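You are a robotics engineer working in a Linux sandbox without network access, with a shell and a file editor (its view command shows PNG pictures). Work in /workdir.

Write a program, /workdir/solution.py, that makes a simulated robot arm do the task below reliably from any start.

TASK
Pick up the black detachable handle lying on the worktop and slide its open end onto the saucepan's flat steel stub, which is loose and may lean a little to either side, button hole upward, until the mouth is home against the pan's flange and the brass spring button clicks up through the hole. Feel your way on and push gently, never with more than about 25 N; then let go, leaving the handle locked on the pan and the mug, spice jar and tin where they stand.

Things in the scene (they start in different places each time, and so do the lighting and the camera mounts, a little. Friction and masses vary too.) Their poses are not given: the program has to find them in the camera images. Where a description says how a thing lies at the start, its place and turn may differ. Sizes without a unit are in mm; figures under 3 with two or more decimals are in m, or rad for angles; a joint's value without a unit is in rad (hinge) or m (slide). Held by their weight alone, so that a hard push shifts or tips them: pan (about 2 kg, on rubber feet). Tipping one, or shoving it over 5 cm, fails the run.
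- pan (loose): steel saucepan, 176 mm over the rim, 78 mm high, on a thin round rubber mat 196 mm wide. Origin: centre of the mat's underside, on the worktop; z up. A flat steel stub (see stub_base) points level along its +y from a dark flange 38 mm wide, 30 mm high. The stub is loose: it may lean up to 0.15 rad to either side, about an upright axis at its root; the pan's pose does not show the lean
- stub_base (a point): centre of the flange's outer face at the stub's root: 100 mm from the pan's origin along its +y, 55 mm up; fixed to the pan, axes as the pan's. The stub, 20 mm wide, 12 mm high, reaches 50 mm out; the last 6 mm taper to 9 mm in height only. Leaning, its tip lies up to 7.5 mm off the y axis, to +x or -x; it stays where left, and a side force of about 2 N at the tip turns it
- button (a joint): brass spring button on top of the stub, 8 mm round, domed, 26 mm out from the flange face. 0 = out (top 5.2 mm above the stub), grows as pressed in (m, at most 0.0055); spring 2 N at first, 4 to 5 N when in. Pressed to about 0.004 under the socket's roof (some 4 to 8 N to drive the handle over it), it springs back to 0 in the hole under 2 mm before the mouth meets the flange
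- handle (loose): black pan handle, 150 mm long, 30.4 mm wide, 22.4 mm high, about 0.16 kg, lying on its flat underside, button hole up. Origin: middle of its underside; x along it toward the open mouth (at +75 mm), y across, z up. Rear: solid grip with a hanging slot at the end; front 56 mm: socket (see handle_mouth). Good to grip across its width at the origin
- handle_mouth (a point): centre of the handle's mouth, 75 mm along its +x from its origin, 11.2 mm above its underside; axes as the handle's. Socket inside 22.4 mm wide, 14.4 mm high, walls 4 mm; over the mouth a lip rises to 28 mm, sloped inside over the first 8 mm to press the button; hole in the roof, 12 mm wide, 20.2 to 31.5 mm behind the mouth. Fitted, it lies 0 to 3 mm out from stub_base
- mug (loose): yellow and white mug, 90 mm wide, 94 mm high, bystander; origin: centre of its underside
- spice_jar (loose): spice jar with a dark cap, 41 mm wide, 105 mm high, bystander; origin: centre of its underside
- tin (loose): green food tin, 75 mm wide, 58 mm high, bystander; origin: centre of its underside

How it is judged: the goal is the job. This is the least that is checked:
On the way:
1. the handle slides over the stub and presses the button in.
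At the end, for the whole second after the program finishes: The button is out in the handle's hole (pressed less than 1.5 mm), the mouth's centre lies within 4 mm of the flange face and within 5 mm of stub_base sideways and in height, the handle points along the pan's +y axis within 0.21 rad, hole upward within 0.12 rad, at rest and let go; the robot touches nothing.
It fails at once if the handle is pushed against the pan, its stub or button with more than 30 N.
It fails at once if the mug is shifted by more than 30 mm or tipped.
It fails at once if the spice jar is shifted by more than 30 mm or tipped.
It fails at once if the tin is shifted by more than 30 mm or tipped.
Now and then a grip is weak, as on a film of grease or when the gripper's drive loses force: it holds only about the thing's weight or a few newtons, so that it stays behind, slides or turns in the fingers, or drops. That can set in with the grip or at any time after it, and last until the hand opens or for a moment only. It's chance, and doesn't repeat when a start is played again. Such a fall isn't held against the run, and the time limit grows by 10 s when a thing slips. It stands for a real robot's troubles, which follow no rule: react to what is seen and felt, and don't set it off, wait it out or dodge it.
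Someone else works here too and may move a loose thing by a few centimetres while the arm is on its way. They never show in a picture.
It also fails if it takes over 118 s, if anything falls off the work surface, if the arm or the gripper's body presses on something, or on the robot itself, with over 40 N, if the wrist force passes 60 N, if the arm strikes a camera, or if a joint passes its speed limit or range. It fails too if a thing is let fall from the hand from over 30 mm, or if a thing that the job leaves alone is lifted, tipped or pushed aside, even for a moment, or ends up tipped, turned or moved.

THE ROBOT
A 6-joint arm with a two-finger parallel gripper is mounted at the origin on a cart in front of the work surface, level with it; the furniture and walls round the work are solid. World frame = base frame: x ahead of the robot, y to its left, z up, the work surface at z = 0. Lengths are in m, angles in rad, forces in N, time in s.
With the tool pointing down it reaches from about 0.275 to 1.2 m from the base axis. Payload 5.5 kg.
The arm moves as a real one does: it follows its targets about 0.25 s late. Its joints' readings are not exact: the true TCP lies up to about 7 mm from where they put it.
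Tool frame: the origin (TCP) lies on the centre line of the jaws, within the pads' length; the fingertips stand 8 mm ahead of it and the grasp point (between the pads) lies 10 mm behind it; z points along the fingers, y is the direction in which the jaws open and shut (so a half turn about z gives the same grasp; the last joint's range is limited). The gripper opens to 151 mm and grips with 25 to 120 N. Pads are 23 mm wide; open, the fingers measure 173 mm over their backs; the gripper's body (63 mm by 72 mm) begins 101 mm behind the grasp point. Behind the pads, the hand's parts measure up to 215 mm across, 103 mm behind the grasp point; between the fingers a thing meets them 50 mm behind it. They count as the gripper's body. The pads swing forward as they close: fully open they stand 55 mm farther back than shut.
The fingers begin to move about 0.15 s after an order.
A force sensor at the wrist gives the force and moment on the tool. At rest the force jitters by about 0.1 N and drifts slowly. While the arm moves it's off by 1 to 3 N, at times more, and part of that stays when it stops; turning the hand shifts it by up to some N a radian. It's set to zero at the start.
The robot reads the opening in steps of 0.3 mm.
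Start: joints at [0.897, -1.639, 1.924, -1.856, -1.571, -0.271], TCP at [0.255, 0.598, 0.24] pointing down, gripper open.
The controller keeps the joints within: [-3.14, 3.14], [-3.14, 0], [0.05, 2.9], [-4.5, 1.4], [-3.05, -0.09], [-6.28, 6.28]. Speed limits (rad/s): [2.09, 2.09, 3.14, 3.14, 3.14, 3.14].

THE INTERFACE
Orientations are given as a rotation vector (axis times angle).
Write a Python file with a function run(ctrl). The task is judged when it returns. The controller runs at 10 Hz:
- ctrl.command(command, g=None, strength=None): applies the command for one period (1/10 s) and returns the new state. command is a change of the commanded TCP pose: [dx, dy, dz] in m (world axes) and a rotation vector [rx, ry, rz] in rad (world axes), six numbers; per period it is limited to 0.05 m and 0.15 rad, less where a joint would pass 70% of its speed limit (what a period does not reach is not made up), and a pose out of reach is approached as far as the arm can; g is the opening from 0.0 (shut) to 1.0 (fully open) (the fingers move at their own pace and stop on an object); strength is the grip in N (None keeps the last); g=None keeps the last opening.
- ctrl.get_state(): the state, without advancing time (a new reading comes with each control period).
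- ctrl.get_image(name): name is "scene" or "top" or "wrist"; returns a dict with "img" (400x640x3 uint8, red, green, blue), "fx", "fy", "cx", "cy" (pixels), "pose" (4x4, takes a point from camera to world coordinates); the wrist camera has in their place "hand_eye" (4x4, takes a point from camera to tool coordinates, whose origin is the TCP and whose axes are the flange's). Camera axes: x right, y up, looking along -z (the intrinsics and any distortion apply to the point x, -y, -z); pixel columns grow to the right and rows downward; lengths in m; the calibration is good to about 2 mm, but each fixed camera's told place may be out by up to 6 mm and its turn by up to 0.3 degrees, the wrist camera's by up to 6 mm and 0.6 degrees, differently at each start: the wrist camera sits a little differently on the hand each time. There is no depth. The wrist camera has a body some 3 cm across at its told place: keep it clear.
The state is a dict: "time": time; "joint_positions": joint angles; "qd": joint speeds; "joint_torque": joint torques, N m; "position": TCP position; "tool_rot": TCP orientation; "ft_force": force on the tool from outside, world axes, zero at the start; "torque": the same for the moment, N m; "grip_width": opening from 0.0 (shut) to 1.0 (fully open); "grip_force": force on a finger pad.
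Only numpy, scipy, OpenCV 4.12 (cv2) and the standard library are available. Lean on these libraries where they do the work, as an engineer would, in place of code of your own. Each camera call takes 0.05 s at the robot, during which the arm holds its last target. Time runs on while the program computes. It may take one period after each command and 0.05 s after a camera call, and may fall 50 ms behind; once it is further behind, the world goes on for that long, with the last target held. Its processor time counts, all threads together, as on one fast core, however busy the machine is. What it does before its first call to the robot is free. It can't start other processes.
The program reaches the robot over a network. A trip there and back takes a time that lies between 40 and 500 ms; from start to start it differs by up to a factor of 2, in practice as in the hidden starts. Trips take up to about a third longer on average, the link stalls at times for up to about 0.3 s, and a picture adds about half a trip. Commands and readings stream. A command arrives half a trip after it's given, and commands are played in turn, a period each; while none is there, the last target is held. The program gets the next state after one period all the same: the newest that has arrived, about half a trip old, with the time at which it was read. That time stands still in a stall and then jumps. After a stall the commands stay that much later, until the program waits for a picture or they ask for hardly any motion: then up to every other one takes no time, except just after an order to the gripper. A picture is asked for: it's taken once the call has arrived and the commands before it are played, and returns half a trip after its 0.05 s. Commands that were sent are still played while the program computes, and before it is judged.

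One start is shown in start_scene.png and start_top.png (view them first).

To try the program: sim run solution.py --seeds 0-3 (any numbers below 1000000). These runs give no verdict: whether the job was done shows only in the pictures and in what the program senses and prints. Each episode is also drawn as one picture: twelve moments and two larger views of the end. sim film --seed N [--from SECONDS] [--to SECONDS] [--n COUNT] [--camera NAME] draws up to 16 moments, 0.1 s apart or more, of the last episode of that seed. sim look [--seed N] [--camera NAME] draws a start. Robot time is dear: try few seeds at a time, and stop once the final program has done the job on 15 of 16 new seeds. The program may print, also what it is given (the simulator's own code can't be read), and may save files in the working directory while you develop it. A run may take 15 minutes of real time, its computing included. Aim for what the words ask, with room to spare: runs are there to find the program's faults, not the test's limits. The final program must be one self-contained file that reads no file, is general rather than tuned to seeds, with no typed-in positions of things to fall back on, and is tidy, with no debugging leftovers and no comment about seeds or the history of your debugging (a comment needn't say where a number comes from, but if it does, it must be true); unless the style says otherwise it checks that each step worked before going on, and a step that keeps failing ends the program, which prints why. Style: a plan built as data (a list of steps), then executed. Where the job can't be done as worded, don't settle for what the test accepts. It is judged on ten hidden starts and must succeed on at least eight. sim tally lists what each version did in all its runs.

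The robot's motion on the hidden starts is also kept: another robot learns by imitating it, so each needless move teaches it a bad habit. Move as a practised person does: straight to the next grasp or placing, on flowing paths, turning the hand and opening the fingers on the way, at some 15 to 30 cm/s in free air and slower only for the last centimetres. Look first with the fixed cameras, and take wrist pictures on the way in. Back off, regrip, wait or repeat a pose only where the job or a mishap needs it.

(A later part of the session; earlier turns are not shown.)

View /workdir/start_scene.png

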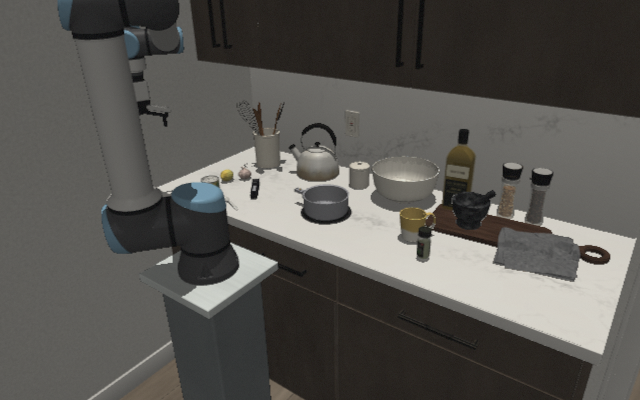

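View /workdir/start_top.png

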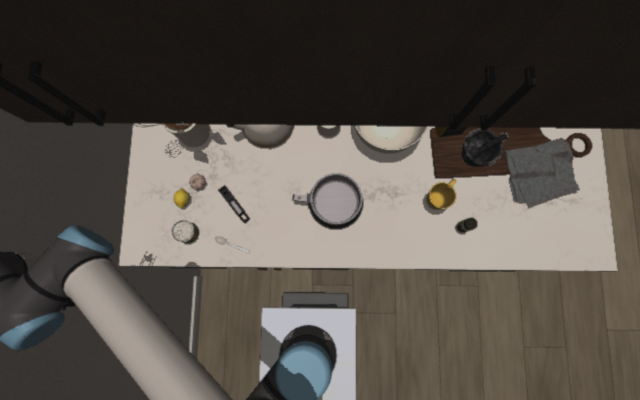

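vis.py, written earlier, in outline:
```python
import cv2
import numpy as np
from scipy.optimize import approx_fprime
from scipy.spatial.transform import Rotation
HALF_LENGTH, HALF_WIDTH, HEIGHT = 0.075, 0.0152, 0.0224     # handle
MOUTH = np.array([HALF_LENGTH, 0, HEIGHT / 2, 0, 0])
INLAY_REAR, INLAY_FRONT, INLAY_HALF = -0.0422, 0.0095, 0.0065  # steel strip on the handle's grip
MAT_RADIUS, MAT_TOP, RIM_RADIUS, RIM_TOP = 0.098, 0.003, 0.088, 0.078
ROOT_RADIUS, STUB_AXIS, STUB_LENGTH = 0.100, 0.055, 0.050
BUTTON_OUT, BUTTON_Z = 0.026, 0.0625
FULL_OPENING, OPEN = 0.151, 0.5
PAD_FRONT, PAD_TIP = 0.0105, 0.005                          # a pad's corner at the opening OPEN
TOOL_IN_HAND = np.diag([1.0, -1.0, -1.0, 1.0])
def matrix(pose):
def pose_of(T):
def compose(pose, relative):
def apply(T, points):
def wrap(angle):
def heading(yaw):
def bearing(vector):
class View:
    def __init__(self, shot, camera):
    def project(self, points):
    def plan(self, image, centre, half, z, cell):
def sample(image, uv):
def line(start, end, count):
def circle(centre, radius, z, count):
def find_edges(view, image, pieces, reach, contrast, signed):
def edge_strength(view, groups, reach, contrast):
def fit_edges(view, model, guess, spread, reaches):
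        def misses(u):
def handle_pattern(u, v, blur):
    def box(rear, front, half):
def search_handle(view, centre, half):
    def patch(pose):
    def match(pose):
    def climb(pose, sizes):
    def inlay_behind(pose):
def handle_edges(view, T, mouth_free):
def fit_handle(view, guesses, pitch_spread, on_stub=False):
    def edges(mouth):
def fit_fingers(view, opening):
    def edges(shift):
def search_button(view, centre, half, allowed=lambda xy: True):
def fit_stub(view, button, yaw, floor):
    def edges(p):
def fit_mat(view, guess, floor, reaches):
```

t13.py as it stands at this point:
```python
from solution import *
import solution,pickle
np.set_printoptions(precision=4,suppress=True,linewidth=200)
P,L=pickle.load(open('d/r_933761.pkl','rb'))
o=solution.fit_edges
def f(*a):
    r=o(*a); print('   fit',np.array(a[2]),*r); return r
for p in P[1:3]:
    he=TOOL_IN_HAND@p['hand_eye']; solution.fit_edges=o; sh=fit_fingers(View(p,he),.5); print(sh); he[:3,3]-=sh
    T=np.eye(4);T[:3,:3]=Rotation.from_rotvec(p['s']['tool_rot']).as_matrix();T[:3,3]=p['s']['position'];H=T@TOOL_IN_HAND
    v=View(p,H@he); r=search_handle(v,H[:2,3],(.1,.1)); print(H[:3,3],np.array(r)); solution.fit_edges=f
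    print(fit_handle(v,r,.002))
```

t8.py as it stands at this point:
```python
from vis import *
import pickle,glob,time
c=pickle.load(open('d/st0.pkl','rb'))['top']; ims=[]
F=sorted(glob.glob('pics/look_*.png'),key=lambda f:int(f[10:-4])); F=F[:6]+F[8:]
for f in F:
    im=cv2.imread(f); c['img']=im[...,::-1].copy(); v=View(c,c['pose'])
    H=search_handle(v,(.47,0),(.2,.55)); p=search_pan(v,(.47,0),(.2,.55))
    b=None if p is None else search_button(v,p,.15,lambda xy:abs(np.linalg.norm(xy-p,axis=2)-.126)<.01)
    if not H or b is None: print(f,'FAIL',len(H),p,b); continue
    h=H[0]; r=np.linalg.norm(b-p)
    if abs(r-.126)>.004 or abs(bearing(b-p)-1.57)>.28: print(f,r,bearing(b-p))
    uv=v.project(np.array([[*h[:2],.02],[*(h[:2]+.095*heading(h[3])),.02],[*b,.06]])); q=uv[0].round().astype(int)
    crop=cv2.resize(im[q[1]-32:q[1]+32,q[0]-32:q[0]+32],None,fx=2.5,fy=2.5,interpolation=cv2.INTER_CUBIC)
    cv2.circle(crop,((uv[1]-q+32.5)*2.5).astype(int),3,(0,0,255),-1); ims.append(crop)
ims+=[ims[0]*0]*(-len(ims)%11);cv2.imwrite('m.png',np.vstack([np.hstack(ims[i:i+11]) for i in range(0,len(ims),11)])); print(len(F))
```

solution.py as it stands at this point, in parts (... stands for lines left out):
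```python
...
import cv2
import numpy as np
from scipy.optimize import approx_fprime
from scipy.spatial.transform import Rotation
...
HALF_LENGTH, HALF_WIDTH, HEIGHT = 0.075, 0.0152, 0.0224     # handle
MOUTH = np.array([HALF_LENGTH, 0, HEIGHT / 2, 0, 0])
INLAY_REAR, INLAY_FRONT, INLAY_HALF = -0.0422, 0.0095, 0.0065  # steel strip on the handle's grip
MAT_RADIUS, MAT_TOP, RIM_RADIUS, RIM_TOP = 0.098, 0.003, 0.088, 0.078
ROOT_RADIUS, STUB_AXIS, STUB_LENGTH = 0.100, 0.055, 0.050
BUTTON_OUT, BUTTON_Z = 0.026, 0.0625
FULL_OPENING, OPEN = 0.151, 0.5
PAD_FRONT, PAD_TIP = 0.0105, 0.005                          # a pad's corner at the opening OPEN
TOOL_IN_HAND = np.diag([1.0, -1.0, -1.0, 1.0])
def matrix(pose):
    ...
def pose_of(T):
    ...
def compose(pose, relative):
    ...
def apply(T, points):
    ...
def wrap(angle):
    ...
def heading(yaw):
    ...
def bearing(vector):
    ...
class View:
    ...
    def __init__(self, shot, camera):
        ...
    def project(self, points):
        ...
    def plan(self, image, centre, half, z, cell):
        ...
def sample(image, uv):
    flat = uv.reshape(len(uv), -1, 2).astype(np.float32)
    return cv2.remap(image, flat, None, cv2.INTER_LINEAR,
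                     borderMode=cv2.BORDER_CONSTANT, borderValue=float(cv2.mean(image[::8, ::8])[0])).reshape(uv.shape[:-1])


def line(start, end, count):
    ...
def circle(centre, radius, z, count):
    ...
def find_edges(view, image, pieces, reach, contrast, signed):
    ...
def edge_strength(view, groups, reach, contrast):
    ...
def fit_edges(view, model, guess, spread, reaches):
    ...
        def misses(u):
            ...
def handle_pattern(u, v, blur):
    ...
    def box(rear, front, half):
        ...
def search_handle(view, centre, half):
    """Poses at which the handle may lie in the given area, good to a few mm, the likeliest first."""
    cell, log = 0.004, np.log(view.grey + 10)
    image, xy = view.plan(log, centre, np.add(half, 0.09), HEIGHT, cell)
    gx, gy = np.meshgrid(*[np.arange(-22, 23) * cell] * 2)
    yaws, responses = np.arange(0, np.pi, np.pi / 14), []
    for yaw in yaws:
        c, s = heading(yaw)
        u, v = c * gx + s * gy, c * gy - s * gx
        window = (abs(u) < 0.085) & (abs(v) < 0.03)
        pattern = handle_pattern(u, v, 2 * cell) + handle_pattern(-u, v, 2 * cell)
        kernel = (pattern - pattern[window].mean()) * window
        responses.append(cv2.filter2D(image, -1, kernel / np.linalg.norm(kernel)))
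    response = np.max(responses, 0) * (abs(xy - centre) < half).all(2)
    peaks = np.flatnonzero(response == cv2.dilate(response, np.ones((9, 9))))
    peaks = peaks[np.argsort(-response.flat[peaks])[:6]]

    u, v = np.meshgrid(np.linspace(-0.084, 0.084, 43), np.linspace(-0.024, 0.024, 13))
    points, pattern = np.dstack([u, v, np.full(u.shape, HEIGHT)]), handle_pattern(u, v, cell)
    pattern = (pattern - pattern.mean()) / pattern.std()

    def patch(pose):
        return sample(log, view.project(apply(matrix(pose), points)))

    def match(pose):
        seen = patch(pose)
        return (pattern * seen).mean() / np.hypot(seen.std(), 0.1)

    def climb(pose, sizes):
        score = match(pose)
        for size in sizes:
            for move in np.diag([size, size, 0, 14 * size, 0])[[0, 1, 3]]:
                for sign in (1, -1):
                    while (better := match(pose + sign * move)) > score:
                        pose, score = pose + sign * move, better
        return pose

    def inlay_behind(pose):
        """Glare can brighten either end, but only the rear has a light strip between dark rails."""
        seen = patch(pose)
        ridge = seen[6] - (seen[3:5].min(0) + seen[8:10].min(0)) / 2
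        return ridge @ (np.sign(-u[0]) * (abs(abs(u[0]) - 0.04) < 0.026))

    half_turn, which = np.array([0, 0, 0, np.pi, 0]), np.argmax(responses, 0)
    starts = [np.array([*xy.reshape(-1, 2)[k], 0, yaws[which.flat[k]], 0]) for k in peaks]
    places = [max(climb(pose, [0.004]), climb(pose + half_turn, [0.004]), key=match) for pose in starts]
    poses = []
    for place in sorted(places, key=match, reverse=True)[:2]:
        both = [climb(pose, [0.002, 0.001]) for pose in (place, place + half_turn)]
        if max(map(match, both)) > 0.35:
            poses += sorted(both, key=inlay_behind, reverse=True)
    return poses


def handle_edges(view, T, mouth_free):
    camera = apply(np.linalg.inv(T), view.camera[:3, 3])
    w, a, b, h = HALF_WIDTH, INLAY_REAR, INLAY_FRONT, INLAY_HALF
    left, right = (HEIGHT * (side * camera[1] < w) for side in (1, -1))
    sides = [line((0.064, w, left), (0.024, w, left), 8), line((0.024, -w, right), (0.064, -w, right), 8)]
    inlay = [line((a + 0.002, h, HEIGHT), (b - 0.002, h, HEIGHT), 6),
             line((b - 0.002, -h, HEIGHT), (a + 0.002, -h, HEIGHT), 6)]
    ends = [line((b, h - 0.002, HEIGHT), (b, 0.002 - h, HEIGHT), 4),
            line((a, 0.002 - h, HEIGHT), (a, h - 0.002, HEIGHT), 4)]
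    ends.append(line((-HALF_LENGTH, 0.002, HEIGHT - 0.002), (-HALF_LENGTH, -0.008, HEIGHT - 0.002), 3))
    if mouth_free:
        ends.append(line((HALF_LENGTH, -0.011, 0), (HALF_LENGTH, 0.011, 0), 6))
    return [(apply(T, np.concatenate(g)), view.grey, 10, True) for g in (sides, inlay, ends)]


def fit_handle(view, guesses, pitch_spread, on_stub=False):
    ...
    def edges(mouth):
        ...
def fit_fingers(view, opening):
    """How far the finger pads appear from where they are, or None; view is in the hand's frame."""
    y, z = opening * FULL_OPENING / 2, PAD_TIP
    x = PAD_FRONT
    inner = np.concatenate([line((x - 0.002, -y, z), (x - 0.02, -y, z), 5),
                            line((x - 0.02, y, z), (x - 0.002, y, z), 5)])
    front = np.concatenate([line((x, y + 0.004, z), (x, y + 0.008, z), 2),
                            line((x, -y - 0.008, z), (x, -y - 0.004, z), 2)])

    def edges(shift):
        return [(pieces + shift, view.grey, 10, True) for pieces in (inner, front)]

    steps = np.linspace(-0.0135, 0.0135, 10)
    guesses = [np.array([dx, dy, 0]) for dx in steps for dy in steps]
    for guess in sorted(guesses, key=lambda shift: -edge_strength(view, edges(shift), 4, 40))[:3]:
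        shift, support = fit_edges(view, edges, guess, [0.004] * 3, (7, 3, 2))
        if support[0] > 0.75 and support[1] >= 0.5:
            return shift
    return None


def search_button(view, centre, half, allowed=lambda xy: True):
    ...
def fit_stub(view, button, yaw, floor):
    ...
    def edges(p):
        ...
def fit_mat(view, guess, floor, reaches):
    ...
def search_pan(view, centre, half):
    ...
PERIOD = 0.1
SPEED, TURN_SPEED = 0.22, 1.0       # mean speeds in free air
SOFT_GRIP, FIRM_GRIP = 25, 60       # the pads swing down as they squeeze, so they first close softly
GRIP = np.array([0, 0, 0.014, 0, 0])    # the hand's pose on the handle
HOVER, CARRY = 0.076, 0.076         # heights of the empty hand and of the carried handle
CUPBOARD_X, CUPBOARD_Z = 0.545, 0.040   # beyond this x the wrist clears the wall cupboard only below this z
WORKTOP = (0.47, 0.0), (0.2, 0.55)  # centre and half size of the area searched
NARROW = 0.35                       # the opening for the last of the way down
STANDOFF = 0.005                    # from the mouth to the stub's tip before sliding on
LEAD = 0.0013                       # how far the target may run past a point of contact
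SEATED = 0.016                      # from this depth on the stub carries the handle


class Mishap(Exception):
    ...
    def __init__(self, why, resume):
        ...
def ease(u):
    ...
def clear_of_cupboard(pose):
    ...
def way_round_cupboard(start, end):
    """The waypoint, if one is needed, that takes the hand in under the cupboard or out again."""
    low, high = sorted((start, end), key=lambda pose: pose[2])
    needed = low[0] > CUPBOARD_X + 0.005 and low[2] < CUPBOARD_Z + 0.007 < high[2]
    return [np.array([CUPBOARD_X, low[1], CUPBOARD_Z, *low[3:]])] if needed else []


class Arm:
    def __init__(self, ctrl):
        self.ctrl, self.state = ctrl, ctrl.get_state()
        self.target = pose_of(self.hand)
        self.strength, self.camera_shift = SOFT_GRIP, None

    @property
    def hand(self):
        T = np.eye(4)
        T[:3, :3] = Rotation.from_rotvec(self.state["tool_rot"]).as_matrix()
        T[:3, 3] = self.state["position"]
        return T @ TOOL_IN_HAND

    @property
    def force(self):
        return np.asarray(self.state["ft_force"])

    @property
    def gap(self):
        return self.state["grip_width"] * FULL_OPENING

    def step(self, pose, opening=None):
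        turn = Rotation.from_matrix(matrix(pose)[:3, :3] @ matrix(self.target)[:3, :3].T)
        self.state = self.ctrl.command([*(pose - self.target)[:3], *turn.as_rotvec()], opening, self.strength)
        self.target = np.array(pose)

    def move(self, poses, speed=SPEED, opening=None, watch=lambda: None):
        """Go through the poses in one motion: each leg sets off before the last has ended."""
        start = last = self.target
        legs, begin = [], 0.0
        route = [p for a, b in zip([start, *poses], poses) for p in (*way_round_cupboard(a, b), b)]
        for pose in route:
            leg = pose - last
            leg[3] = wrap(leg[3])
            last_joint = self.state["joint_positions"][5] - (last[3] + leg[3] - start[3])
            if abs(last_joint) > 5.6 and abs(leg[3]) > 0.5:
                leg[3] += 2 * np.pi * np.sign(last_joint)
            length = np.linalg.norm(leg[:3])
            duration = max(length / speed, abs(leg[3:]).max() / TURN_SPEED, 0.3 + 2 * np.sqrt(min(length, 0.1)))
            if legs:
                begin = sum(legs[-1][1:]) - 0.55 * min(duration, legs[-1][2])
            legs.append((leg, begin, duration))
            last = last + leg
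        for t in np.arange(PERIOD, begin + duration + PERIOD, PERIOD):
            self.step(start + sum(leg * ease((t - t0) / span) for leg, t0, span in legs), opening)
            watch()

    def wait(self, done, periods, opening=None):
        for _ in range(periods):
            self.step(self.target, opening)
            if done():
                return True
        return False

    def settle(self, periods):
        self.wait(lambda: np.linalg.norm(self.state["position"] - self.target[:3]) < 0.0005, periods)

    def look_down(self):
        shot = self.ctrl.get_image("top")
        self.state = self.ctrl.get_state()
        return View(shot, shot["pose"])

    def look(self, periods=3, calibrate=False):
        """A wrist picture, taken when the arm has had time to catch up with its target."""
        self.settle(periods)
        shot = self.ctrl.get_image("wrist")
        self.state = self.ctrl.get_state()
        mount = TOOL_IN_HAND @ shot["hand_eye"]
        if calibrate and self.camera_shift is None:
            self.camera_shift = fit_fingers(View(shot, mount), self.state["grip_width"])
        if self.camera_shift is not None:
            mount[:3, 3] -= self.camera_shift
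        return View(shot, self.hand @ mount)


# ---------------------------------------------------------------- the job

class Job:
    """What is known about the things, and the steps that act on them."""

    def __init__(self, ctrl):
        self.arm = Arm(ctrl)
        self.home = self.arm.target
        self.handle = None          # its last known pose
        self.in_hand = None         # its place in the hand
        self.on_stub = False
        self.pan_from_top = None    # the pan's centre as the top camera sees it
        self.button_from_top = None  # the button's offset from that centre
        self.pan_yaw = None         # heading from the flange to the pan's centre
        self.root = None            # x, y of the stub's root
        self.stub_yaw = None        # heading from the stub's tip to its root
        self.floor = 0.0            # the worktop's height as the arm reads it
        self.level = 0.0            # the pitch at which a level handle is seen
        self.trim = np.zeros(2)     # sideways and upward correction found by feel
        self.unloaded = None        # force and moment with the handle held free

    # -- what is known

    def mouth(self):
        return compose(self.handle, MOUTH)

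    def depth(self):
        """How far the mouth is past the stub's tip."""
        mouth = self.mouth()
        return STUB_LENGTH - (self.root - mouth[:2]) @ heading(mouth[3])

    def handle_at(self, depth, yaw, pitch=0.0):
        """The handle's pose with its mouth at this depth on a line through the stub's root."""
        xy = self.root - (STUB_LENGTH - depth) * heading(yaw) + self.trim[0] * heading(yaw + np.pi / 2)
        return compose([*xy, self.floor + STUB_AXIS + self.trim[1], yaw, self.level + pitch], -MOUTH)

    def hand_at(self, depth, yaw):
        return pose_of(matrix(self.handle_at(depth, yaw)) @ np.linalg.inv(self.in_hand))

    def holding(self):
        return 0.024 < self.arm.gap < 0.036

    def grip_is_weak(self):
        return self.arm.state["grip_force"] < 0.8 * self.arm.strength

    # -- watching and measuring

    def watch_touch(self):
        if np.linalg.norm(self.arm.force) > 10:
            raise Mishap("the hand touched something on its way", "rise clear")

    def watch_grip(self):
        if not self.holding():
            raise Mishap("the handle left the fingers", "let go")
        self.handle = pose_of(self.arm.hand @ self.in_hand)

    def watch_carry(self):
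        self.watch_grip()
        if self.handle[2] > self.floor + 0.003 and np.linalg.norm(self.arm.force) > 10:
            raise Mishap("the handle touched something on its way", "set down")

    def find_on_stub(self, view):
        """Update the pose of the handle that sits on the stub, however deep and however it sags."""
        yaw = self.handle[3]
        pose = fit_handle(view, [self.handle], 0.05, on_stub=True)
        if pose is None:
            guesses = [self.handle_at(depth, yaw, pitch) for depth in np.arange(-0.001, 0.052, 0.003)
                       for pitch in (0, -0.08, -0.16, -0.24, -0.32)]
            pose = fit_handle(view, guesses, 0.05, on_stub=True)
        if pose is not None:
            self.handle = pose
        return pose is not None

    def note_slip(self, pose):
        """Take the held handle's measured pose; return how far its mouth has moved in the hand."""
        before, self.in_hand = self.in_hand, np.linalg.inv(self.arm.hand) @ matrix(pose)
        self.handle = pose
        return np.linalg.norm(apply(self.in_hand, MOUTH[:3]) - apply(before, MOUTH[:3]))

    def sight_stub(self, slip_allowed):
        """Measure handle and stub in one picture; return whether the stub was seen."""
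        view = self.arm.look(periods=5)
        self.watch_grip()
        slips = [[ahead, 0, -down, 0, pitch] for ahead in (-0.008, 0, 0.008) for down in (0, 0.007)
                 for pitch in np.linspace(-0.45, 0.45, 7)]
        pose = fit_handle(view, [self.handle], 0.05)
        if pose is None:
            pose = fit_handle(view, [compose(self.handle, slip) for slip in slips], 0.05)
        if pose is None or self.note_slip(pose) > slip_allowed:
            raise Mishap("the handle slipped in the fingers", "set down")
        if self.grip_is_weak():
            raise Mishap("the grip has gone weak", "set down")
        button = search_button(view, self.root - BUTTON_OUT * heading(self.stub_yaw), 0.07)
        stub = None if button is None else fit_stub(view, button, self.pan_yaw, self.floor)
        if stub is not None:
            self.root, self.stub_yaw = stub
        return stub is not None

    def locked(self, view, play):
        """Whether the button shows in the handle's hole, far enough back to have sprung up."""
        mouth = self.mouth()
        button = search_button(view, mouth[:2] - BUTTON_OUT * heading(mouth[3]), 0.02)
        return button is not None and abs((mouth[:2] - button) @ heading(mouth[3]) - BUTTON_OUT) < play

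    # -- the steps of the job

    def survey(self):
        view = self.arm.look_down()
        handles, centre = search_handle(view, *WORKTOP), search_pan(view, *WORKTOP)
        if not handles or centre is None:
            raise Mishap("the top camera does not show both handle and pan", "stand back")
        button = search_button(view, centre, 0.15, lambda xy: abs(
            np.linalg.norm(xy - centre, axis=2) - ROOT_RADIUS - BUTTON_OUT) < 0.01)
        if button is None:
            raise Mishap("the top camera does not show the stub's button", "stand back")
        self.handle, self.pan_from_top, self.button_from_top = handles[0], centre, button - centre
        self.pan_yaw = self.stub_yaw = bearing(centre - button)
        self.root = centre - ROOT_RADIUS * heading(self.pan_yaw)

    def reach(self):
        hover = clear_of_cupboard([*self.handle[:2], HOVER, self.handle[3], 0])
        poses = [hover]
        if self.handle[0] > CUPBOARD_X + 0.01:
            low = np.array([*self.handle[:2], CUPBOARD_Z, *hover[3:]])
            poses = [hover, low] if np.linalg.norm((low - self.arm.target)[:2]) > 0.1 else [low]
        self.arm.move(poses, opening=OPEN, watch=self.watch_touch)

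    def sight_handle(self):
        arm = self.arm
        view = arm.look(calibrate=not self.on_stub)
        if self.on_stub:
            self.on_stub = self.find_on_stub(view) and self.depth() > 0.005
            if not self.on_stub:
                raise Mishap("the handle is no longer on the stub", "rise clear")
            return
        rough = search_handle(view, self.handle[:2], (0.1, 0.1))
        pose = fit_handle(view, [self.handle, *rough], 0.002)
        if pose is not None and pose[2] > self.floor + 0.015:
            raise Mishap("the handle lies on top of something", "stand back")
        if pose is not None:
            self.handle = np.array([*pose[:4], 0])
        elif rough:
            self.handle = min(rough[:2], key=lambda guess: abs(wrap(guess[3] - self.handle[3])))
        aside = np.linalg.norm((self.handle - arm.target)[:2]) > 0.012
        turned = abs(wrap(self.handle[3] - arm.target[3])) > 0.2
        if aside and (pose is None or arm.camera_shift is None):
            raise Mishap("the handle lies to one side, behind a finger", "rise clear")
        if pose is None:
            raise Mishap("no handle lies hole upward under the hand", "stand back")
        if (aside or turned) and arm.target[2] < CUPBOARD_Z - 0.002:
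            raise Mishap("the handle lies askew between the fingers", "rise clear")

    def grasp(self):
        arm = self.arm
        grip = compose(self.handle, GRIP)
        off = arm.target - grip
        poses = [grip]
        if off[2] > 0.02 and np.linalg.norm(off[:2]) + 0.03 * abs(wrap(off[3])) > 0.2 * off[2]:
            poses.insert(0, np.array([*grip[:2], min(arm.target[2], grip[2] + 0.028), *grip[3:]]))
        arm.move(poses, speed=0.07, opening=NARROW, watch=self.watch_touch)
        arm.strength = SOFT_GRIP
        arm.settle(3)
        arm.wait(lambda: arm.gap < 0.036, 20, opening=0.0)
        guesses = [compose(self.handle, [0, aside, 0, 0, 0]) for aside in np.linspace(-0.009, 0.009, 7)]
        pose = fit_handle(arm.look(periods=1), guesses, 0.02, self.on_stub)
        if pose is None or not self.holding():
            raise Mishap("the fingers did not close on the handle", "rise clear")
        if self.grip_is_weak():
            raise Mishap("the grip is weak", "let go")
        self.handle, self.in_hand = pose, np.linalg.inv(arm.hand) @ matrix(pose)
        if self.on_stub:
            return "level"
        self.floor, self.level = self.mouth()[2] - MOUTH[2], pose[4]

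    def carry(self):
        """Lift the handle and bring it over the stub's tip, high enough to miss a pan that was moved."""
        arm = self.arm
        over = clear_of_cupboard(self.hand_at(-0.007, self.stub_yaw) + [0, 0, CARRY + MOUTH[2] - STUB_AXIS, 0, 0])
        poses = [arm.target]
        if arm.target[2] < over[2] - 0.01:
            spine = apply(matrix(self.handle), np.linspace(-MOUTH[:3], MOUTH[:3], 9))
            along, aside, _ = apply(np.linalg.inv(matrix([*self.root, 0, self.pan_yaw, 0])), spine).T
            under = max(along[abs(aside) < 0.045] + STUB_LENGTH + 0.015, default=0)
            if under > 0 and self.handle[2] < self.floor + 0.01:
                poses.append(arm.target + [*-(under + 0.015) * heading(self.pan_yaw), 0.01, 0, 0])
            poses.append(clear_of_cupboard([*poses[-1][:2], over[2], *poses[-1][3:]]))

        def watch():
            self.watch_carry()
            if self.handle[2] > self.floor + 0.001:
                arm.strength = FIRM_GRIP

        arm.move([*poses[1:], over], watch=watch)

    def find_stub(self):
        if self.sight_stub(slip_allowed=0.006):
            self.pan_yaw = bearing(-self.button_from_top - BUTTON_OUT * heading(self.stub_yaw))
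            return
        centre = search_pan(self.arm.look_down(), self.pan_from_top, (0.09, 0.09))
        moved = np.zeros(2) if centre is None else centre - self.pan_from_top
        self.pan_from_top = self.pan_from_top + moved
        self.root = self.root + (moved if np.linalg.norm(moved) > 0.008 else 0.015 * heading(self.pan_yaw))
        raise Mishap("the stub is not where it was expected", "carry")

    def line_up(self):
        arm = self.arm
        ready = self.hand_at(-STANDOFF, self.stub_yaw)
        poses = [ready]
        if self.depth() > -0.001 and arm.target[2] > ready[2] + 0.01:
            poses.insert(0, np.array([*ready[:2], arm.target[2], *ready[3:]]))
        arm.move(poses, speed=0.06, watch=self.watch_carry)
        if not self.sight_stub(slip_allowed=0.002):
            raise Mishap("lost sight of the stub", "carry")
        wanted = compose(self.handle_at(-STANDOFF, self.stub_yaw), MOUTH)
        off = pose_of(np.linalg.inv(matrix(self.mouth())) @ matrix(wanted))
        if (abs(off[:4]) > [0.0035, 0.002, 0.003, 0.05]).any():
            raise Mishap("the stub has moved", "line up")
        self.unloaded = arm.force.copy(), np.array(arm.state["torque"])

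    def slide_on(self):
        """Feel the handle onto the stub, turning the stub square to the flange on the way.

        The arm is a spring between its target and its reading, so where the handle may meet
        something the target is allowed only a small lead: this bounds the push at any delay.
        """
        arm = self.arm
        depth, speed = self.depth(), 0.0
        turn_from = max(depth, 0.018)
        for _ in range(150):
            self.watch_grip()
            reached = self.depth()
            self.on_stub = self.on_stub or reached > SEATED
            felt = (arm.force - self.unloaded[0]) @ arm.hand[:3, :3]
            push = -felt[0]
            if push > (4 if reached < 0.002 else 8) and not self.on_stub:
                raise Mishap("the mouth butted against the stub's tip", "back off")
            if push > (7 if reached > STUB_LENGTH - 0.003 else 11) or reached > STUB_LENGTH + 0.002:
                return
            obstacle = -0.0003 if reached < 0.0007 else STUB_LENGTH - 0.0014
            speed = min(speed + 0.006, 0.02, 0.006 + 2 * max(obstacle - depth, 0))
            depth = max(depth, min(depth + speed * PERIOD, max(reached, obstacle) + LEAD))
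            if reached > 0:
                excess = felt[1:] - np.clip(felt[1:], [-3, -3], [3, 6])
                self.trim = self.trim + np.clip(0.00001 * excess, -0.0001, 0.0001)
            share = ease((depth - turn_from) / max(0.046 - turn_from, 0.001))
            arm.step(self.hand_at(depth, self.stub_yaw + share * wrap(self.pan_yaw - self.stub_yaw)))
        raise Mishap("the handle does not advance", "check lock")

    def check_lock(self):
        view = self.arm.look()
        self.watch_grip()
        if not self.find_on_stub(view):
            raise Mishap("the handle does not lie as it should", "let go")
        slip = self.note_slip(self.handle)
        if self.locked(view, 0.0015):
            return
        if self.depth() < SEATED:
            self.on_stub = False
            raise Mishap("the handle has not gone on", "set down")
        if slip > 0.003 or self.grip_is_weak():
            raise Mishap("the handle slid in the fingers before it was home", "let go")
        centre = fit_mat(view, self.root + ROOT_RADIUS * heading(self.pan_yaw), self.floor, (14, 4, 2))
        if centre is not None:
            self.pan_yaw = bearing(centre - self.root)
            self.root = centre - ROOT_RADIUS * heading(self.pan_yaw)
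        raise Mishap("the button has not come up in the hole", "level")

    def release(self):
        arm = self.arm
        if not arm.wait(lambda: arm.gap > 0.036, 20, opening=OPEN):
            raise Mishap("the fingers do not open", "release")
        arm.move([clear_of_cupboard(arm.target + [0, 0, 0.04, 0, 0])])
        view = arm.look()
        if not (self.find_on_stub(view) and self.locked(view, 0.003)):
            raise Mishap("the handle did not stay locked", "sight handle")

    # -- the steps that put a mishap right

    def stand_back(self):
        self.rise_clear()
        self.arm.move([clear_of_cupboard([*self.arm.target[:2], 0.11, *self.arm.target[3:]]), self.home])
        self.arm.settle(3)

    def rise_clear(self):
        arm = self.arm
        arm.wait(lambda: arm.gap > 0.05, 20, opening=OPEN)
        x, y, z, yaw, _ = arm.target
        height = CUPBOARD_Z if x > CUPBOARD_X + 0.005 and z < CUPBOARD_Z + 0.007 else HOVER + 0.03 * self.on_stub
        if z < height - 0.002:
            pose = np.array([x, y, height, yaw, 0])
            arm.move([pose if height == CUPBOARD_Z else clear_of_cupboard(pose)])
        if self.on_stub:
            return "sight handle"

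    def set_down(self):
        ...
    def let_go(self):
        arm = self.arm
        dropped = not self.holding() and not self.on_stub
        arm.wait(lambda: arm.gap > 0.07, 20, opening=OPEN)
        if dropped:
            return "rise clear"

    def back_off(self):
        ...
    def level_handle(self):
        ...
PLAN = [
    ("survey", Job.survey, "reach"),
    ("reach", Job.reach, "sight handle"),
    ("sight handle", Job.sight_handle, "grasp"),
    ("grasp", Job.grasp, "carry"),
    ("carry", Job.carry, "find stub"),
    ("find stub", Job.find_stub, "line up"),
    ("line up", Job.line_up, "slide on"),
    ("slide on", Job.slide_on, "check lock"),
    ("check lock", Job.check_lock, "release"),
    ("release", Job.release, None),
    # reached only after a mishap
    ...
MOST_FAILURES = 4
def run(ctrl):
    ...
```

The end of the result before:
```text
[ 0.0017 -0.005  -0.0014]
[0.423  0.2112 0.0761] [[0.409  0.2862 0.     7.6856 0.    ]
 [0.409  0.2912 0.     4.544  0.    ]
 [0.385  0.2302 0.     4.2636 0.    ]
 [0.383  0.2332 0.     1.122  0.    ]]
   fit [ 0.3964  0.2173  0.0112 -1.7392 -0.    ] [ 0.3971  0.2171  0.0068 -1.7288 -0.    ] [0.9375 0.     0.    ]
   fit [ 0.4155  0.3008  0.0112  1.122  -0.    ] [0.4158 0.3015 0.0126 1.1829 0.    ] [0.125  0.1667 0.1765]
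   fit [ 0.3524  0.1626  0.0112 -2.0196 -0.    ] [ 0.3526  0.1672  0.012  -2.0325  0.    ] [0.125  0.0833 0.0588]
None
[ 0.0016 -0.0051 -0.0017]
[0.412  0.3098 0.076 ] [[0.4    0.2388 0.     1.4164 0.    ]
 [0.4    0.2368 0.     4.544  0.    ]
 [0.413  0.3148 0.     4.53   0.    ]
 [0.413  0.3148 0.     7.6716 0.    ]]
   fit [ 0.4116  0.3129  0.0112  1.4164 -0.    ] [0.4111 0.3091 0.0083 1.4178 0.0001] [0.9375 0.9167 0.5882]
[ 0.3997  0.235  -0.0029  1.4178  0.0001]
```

```bash
cd /workdir; python3 - <<'E'
s=open('solution.py').read()
def rep(a,b):
    global s
    assert a in s,a
    s=s.replace(a,b)
def between(a,b,new):
    global s
    i=s.index(a); j=s.index(b,i); s=s[:i]+new+s[j:]
between("    yaws, responses = np.arange(0, np.pi","    u, v = np.meshgrid(np.linspace(-0.084",'''    yaws, responses = np.arange(0, np.pi, np.pi / 14), []
    for yaw in yaws:
        c, s = heading(yaw)
        u, v = c * gx + s * gy, c * gy - s * gx
        window = (abs(u) < 0.085) & (abs(v) < 0.026)
        mean, square = (cv2.filter2D(i, -1, window / window.sum()) for i in (image, image ** 2))
        patterns = [handle_pattern(sign * u, v, 1.5 * cell) for sign in (1, -1)]
        kernels = [(p - p[window].mean()) / p[window].std() * window / window.sum() for p in patterns]
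        responses.append(np.maximum(*(cv2.filter2D(image, -1, k) for k in kernels))
                         / np.sqrt(square - mean ** 2 + 0.01))
    response = np.max(responses, 0) * (abs(xy - centre) < half).all(2)
    peaks = np.flatnonzero(response == cv2.dilate(response, np.ones((5, 5))))
    peaks = peaks[np.argsort(-response.flat[peaks])[:5]]

''')
rep('''    flat = uv.reshape(len(uv), -1, 2).astype(np.float32)
    return cv2.remap(image, flat, None, cv2.INTER_LINEAR,
                     borderMode=cv2.BORDER_CONSTANT, borderValue=float(cv2.mean(image[::8, ::8])[0])).reshape(uv.shape[:-1])''','''    """The image's values at the pixels uv; outside it, its mean."""
    flat = uv.reshape(len(uv), -1, 2).astype(np.float32)
    values = cv2.remap(image, flat, None, cv2.INTER_LINEAR, borderValue=float(image[::16, ::16].mean()))
    return values.reshape(uv.shape[:-1])''')
rep("def handle_edges(view, T, mouth_free):\n",'def handle_edges(view, T, mouth_free):\n    """The socket\'s sides, the inlay\'s sides and the crosswise edges of a handle placed at T."""\n')
rep("    y, z = opening * FULL_OPENING / 2, PAD_TIP\n    x = PAD_FRONT\n","    x, y, z = PAD_FRONT, opening * FULL_OPENING / 2, PAD_TIP\n")
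rep("NARROW = 0.35                       # the opening for the last of the way down","NARROW = 0.32                       # the opening while the fingers are beside the handle")
rep("def look(self, periods=3, calibrate=False):","def look(self, periods=3):")
rep("if calibrate and self.camera_shift is None:","if self.camera_shift is None and self.may_calibrate and abs(self.state[\"grip_width\"] - OPEN) < 0.02:".replace(" and self.may_calibrate"," and calibrate"))
rep("def look(self, periods=3):","def look(self, periods=3, calibrate=False):")
between("        aside = np.linalg.norm((self.handle - arm.target)","        if pose is None:\n            raise Mishap(\"no handle",'''        off = np.linalg.norm((self.handle - arm.target)[:2])
        turn = abs(wrap(self.handle[3] - arm.target[3]))
        if off > (0.012 if pose is None or arm.camera_shift is None else 0.055):
            raise Mishap("the handle lies to one side, partly hidden by the hand", "rise clear")
''')
rep("if (aside or turned) and arm.target[2]","if (off > 0.012 or turn > 0.2) and arm.target[2]")
rep("        guesses = [compose(self.handle, [0, aside, 0, 0, 0]) for aside in np.linspace(-0.009, 0.009, 7)]","        guesses = [compose(self.handle, [ahead, aside, 0, 0, 0])\n                   for ahead in np.linspace(-0.006, 0.006, 5) for aside in np.linspace(-0.009, 0.009, 7)]")
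rep('''        arm.wait(lambda: arm.gap > 0.05, 20, opening=OPEN)
''','''        self.open_fingers()
''')
rep('''        arm = self.arm
        dropped = not self.holding() and not self.on_stub
        arm.wait(lambda: arm.gap > 0.07, 20, opening=OPEN)
''','''        dropped = not self.holding() and not self.on_stub
        self.open_fingers()
''')
rep('''    # -- the steps that put a mishap right
''','''    # -- the steps that put a mishap right

    def open_fingers(self):
        if self.arm.gap < 0.045:
            self.arm.wait(lambda: self.arm.gap > 0.045, 20, opening=NARROW)
''')
open('solution.py','w').write(s)
E
sed -i 's/^from vis import \*/from solution import */' t8.py; python3 t8.py; python3 t13.py
cat > t14.py <<'E'
from solution import *
import pickle,glob,time
np.set_printoptions(precision=3,suppress=True,linewidth=200)
for f in sorted(glob.glob('d/r_*')):
  P,L=pickle.load(open(f,'rb'));p=P[1]
  he=TOOL_IN_HAND@p['hand_eye']; sh=fit_fingers(View(p,he),.5); he[:3,3]-=0 if sh is None else sh
  v=View(p,matrix([0,0,p['s']['position'][2],0,0])@he); t=time.time(); r=search_handle(v,(0,0),(.1,.1)); print(f,sh is None,r[0],fit_handle(v,r,.002),round(time.time()-t,2))
E
python3 t14.py
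```

View /workdir/m.png

```text
pics/look_47.png 0.12141336624029456 1.4886940509357656
66
[ 0.0017 -0.005  -0.0014]
[0.423  0.2112 0.0761] [[0.4    0.2312 0.     1.4164 0.    ]
 [0.4    0.2302 0.     4.586  0.    ]
 [0.412  0.3102 0.     7.7136 0.    ]
 [0.412  0.3102 0.     4.544  0.    ]]
   fit [ 0.4115  0.3053  0.0112  1.4164 -0.    ] [0.4106 0.3027 0.0098 1.4154 0.0004] [1. 1. 1.]
[ 0.399   0.2286 -0.0014  1.4154  0.0004]
[ 0.0016 -0.0051 -0.0017]
[0.412  0.3098 0.076 ] [[0.4    0.2388 0.     1.4164 0.    ]
 [0.4    0.2368 0.     4.544  0.    ]
 [0.413  0.3148 0.     4.53   0.    ]
 [0.413  0.3148 0.     7.6716 0.    ]]
   fit [ 0.4116  0.3129  0.0112  1.4164 -0.    ] [0.4111 0.3091 0.0083 1.4178 0.0001] [0.9375 0.9167 0.5882]
[ 0.3997  0.235  -0.0029  1.4178  0.0001]
d/r_006540.pkl False [ 0.004 -0.007  0.     0.014  0.   ] [ 0.001 -0.007  0.001  0.014  0.001] 0.49
d/r_048157.pkl False [-0.014 -0.02   0.     0.     0.   ] [-0.015 -0.021  0.    -0.     0.001] 0.55
d/r_137265.pkl False [-0.007  0.002  0.    -0.014  0.   ] [-0.011  0.002 -0.001 -0.014  0.001] 0.38
d/r_169126.pkl False [-0.019 -0.011  0.     0.     0.   ] [-0.021 -0.012 -0.    -0.     0.001] 0.41
d/r_202601.pkl False [ 0.019 -0.009  0.     0.     0.   ] [ 0.02  -0.01   0.002  0.01   0.   ] 0.4
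d/r_240186.pkl False [ 0.022 -0.009  0.     6.283  0.   ] [ 0.024 -0.009  0.003  0.003  0.   ] 0.44
d/r_266247.pkl False [ 0.005 -0.024  0.     0.     0.   ] [ 0.005 -0.024  0.    -0.003  0.001] 0.41
d/r_274763.pkl False [-0.02   0.002  0.     0.     0.   ] [-0.025  0.002 -0.    -0.008  0.002] 0.4
d/r_295805.pkl False [-0.006  0.007  0.     0.     0.   ] [-0.01   0.007  0.001  0.     0.   ] 0.43
d/r_306470.pkl False [ 0.004 -0.006  0.     0.014  0.   ] [ 0.004 -0.005  0.001  0.012 -0.   ] 0.4
d/r_338735.pkl False [-0.005  0.001  0.     0.     0.   ] [-0.009  0.001  0.001  0.008  0.001] 0.39
d/r_428314.pkl False [0.005 0.001 0.    0.    0.   ] [ 0.004  0.001  0.001 -0.004  0.001] 0.42
d/r_462728.pkl False [-0.012  0.     0.     0.     0.   ] [-0.016  0.     0.001  0.005  0.001] 0.43
d/r_498285.pkl False [ 0.007  0.007  0.    -0.014  0.   ] [ 0.006  0.007  0.    -0.013  0.   ] 0.44
d/r_539693.pkl False [0.001 0.001 0.    0.    0.   ] [ 0.     0.001  0.001 -0.001  0.   ] 0.55
d/r_571360.pkl False [-0.004  0.016  0.     0.014  0.   ] [-0.006  0.016  0.    -0.003  0.   ] 0.54
d/r_652022.pkl False [0.009 0.021 0.    0.014 0.   ] [ 0.008  0.022  0.001 -0.001  0.001] 0.39
d/r_848048.pkl False [ 0.02  -0.024  0.    -0.014  0.   ] [ 0.021 -0.025  0.004  0.001  0.001] 0.4
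d/r_886655.pkl False [-0.001 -0.001  0.     0.     0.   ] [-0.002 -0.001  0.001  0.01   0.001] 0.4
d/r_933761.pkl False [0.016 0.026 0.    0.    0.   ] [ 0.013  0.026 -0.001 -0.001  0.   ] 0.42
d/r_934558.pkl False [ 0.026 -0.015  0.     0.     0.   ] [ 0.025 -0.015  0.003  0.    -0.   ] 0.41
```

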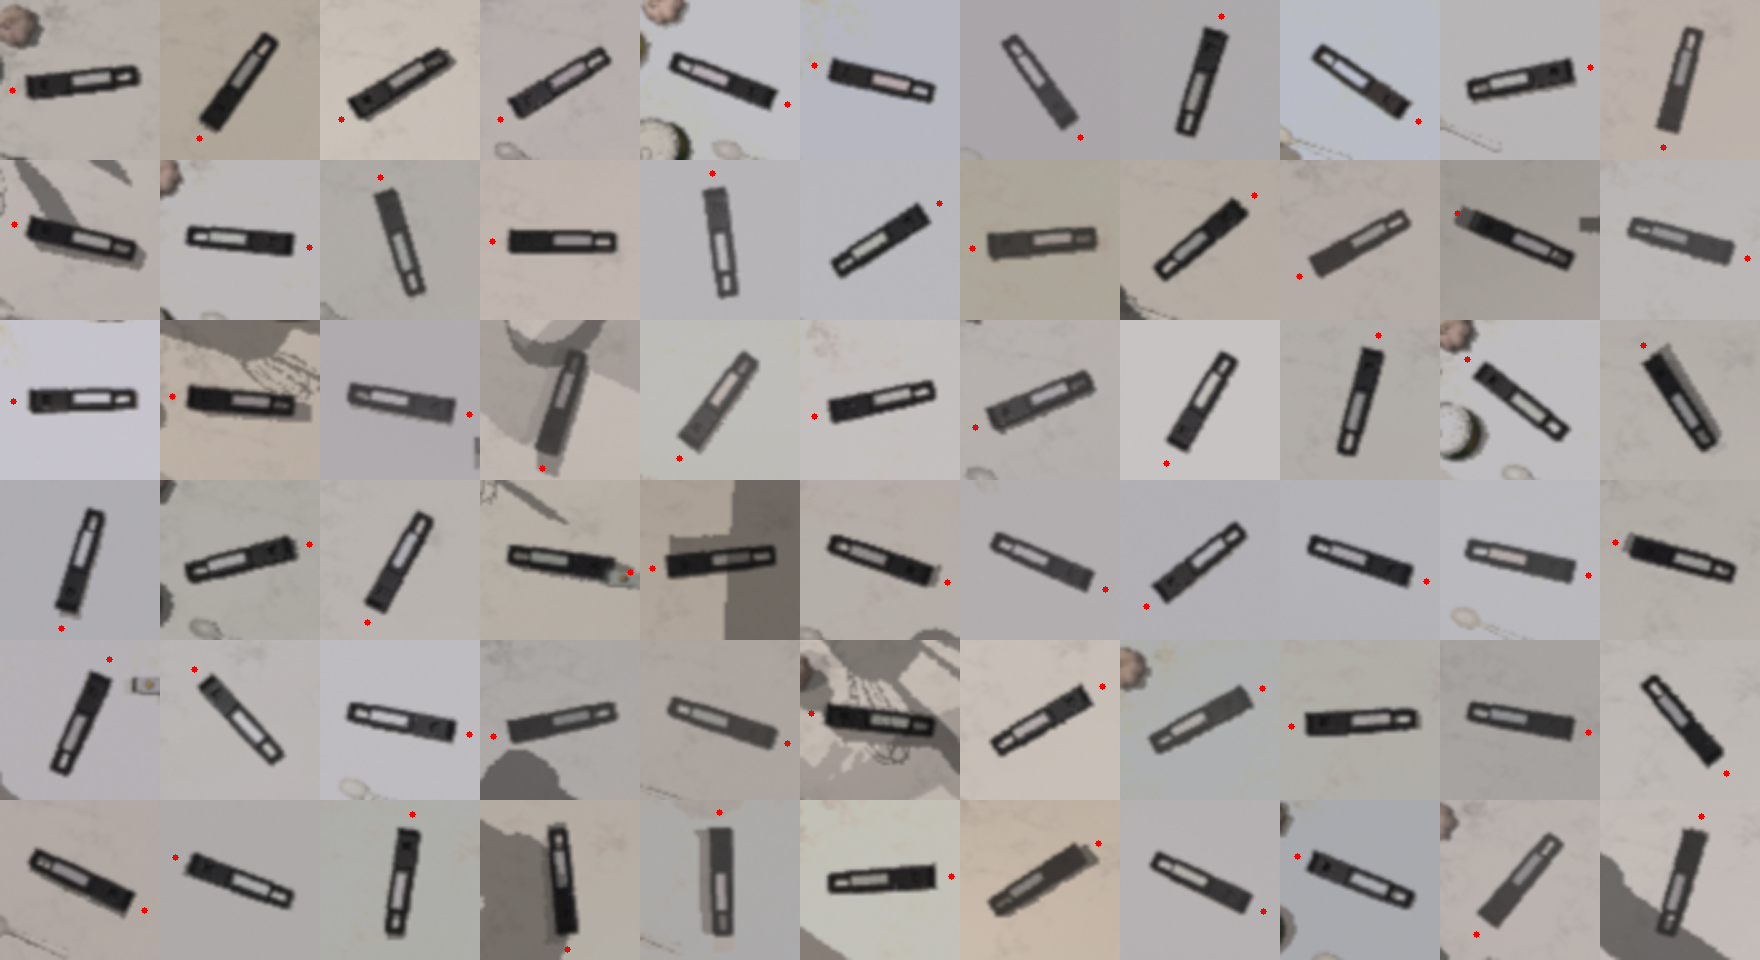

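```bash
cd /workdir; python3 - <<'E'
s=open('solution.py').read()
a="        pose = fit_handle(view, [self.handle, *rough], 0.002)\n"
assert a in s
s=s.replace(a,"""        guesses = [compose(guess, [ahead, 0, 0, 0, 0])
                   for guess in (self.handle, *rough) for ahead in (-0.004, 0, 0.004)]
        pose = fit_handle(view, guesses, 0.002)
""")
open('solution.py','w').write(s)
E
sed -n 322,470p solution.py; sim run solution.py --seeds 1000-1007
```

```text
    centre, support = fit_edges(view, lambda p: [(pieces + [*p, 0], view.grey, 10, True)],
                                guess, [0.01] * 2, reaches)
    return centre if support[0] > 0.35 else None


def search_pan(view, centre, half):
    """The centre of the pan's mat in the given area, or None."""
    cell = 0.004
    image, xy = view.plan(np.log(view.grey + 10), centre, np.add(half, 0.11), MAT_TOP, cell)
    radius = np.hypot(*np.meshgrid(*[np.arange(-28, 29) * cell] * 2)) - MAT_RADIUS
    outer, inner = abs(radius - 0.005) < 0.005, abs(radius + 0.005) < 0.005
    score = cv2.filter2D(image, -1, outer / outer.sum() - inner / inner.sum())
    score *= (abs(xy - centre) < half).all(2)
    return fit_mat(view, xy.reshape(-1, 2)[score.argmax()], 0, (3, 2))


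# ---------------------------------------------------------------- moving the arm

PERIOD = 0.1
SPEED, TURN_SPEED = 0.22, 1.0       # mean speeds in free air
SOFT_GRIP, FIRM_GRIP = 25, 60       # the pads swing down as they squeeze, so they first close softly
GRIP = np.array([0, 0, 0.014, 0, 0])    # the hand's pose on the handle
HOVER, CARRY = 0.076, 0.076         # heights of the empty hand and of the carried handle
CUPBOARD_X, CUPBOARD_Z = 0.545, 0.040   # beyond this x the wrist clears the wall cupboard only below this z
WORKTOP = (0.47, 0.0), (0.2, 0.55)  # centre and half size of the area searched
NARROW = 0.32                       # the opening while the fingers are beside the handle
STANDOFF = 0.005                    # from the mouth to the stub's tip before sliding on
LEAD = 0.0013                       # how far the target may run past a point of contact
SEATED = 0.016                      # from this depth on the stub carries the handle


class Mishap(Exception):
    """A step went wrong; the plan goes on from the step named in resume."""

    def __init__(self, why, resume):
        super().__init__(why)
        self.resume = resume


def ease(u):
    """From 0 to 1 with a smooth start and stop and a steady speed between."""
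    u, ramp = np.clip(u, 0, 1), 0.3
    edge = min(u, 1 - u)
    part = edge - ramp / 2 if edge > ramp else (edge - ramp / np.pi * np.sin(np.pi * edge / ramp)) / 2
    return part / (1 - ramp) if u <= 0.5 else 1 - part / (1 - ramp)


def clear_of_cupboard(pose):
    return np.array([min(pose[0], CUPBOARD_X), *pose[1:]])


def way_round_cupboard(start, end):
    """The waypoint, if one is needed, that takes the hand in under the cupboard or out again."""
    low, high = sorted((start, end), key=lambda pose: pose[2])
    needed = low[0] > CUPBOARD_X + 0.005 and low[2] < CUPBOARD_Z + 0.007 < high[2]
    return [np.array([CUPBOARD_X, low[1], CUPBOARD_Z, *low[3:]])] if needed else []


class Arm:
    def __init__(self, ctrl):
        self.ctrl, self.state = ctrl, ctrl.get_state()
        self.target = pose_of(self.hand)
        self.strength, self.camera_shift = SOFT_GRIP, None

    @property
    def hand(self):
        T = np.eye(4)
        T[:3, :3] = Rotation.from_rotvec(self.state["tool_rot"]).as_matrix()
        T[:3, 3] = self.state["position"]
        return T @ TOOL_IN_HAND

    @property
    def force(self):
        return np.asarray(self.state["ft_force"])

    @property
    def gap(self):
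        return self.state["grip_width"] * FULL_OPENING

    def step(self, pose, opening=None):
        turn = Rotation.from_matrix(matrix(pose)[:3, :3] @ matrix(self.target)[:3, :3].T)
        self.state = self.ctrl.command([*(pose - self.target)[:3], *turn.as_rotvec()], opening, self.strength)
        self.target = np.array(pose)

    def move(self, poses, speed=SPEED, opening=None, watch=lambda: None):
        """Go through the poses in one motion: each leg sets off before the last has ended."""
        start = last = self.target
        legs, begin = [], 0.0
        route = [p for a, b in zip([start, *poses], poses) for p in (*way_round_cupboard(a, b), b)]
        for pose in route:
            leg = pose - last
            leg[3] = wrap(leg[3])
            last_joint = self.state["joint_positions"][5] - (last[3] + leg[3] - start[3])
            if abs(last_joint) > 5.6 and abs(leg[3]) > 0.5:
                leg[3] += 2 * np.pi * np.sign(last_joint)
            length = np.linalg.norm(leg[:3])
            duration = max(length / speed, abs(leg[3:]).max() / TURN_SPEED, 0.3 + 2 * np.sqrt(min(length, 0.1)))
            if legs:
                begin = sum(legs[-1][1:]) - 0.55 * min(duration, legs[-1][2])
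            legs.append((leg, begin, duration))
            last = last + leg
        for t in np.arange(PERIOD, begin + duration + PERIOD, PERIOD):
            self.step(start + sum(leg * ease((t - t0) / span) for leg, t0, span in legs), opening)
            watch()

    def wait(self, done, periods, opening=None):
        for _ in range(periods):
            self.step(self.target, opening)
            if done():
                return True
        return False

    def settle(self, periods):
        self.wait(lambda: np.linalg.norm(self.state["position"] - self.target[:3]) < 0.0005, periods)

    def look_down(self):
        shot = self.ctrl.get_image("top")
        self.state = self.ctrl.get_state()
        return View(shot, shot["pose"])

    def look(self, periods=3, calibrate=False):
        """A wrist picture, taken when the arm has had time to catch up with its target."""
        self.settle(periods)
        shot = self.ctrl.get_image("wrist")
        self.state = self.ctrl.get_state()
        mount = TOOL_IN_HAND @ shot["hand_eye"]
        if self.camera_shift is None and calibrate and abs(self.state["grip_width"] - OPEN) < 0.02:
            self.camera_shift = fit_fingers(View(shot, mount), self.state["grip_width"])
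        if self.camera_shift is not None:
            mount[:3, 3] -= self.camera_shift
        return View(shot, self.hand @ mount)


# ---------------------------------------------------------------- the job

class Job:
    """What is known about the things, and the steps that act on them."""

    def __init__(self, ctrl):
        self.arm = Arm(ctrl)
        self.home = self.arm.target
        self.handle = None          # its last known pose
        self.in_hand = None         # its place in the hand
        self.on_stub = False
        self.pan_from_top = None    # the pan's centre as the top camera sees it
        self.button_from_top = None  # the button's offset from that centre
        self.pan_yaw = None         # heading from the flange to the pan's centre
        self.root = None            # x, y of the stub's root
        self.stub_yaw = None        # heading from the stub's tip to its root
seed 1000: ran (23.6 s, 0.89 s of it while the program computed)
  peaks (forces smoothed over 0.04 s; joint_speed as a share of its limit): {'wrist_N': 10.88, 'joint_speed': 0.41}; upsets: ['handle was moved 30 mm at 2.8 s']
  printed:
    The handle is locked on the pan.
seed 1001: ran (22.32 s, 0.55 s of it while the program computed)
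  peaks (forces smoothed over 0.04 s; joint_speed as a share of its limit): {'wrist_N': 9.56, 'joint_speed': 0.3}; upsets: ['handle was moved 31 mm at 2.7 s']
  printed:
    16.6 s, check lock: the button has not come up in the hole
    The handle is locked on the pan.
seed 1002: ran (32.86 s, 1.32 s of it while the program computed)
  peaks (forces smoothed over 0.04 s; joint_speed as a share of its limit): {'wrist_N': 8.11, 'joint_speed': 0.53}
  printed:
    6.5 s, grasp: the grip is weak
    14.3 s, find stub: the grip has gone weak
    The handle is locked on the pan.
seed 1003: ran (21.46 s, 0.83 s of it while the program computed)
  peaks (forces smoothed over 0.04 s; joint_speed as a share of its limit): {'wrist_N': 14.43, 'joint_speed': 0.4}; upsets: ['handle was moved 34 mm at 3.0 s']
  printed:
    The handle is locked on the pan.
seed 1004: ran (21.13 s, 0.8 s of it while the program computed)
  peaks (forces smoothed over 0.04 s; joint_speed as a share of its limit): {'wrist_N': 9.5, 'joint_speed': 0.42}; upsets: ['handle was moved 32 mm at 3.0 s']
  printed:
    The handle is locked on the pan.
seed 1005: ran (19.11 s, 0.47 s of it while the program computed)
  peaks (forces smoothed over 0.04 s; joint_speed as a share of its limit): {'wrist_N': 11.63, 'joint_speed': 0.31}
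  printed:
    The handle is locked on the pan.
seed 1006: ran (20.16 s, 0.85 s of it while the program computed)
  peaks (forces smoothed over 0.04 s; joint_speed as a share of its limit): {'wrist_N': 12.37, 'joint_speed': 0.55}; upsets: ['handle was moved 27 mm at 2.6 s']
  printed:
    The handle is locked on the pan.
seed 1007: ran (22.21 s, 0.41 s of it while the program computed)
  peaks (forces smoothed over 0.04 s; joint_speed as a share of its limit): {'wrist_N': 9.39, 'joint_speed': 0.59}; upsets: ['handle was moved 19 mm at 2.8 s']
  printed:
    The handle is locked on the pan.
seed 1000 drawn, picture: /workdir/pics/film_44_1000.png
seed 1001 drawn, picture: /workdir/pics/film_44_1001.png
seed 1002 drawn, picture: /workdir/pics/film_44_1002.png
seed 1003 drawn, picture: /workdir/pics/film_44_1003.png
seed 1004 drawn, picture: /workdir/pics/film_44_1004.png
seed 1005 drawn, picture: /workdir/pics/film_44_1005.png
seed 1006 drawn, picture: /workdir/pics/film_44_1006.png
seed 1007 drawn, picture: /workdir/pics/film_44_1007.png
8 run
```

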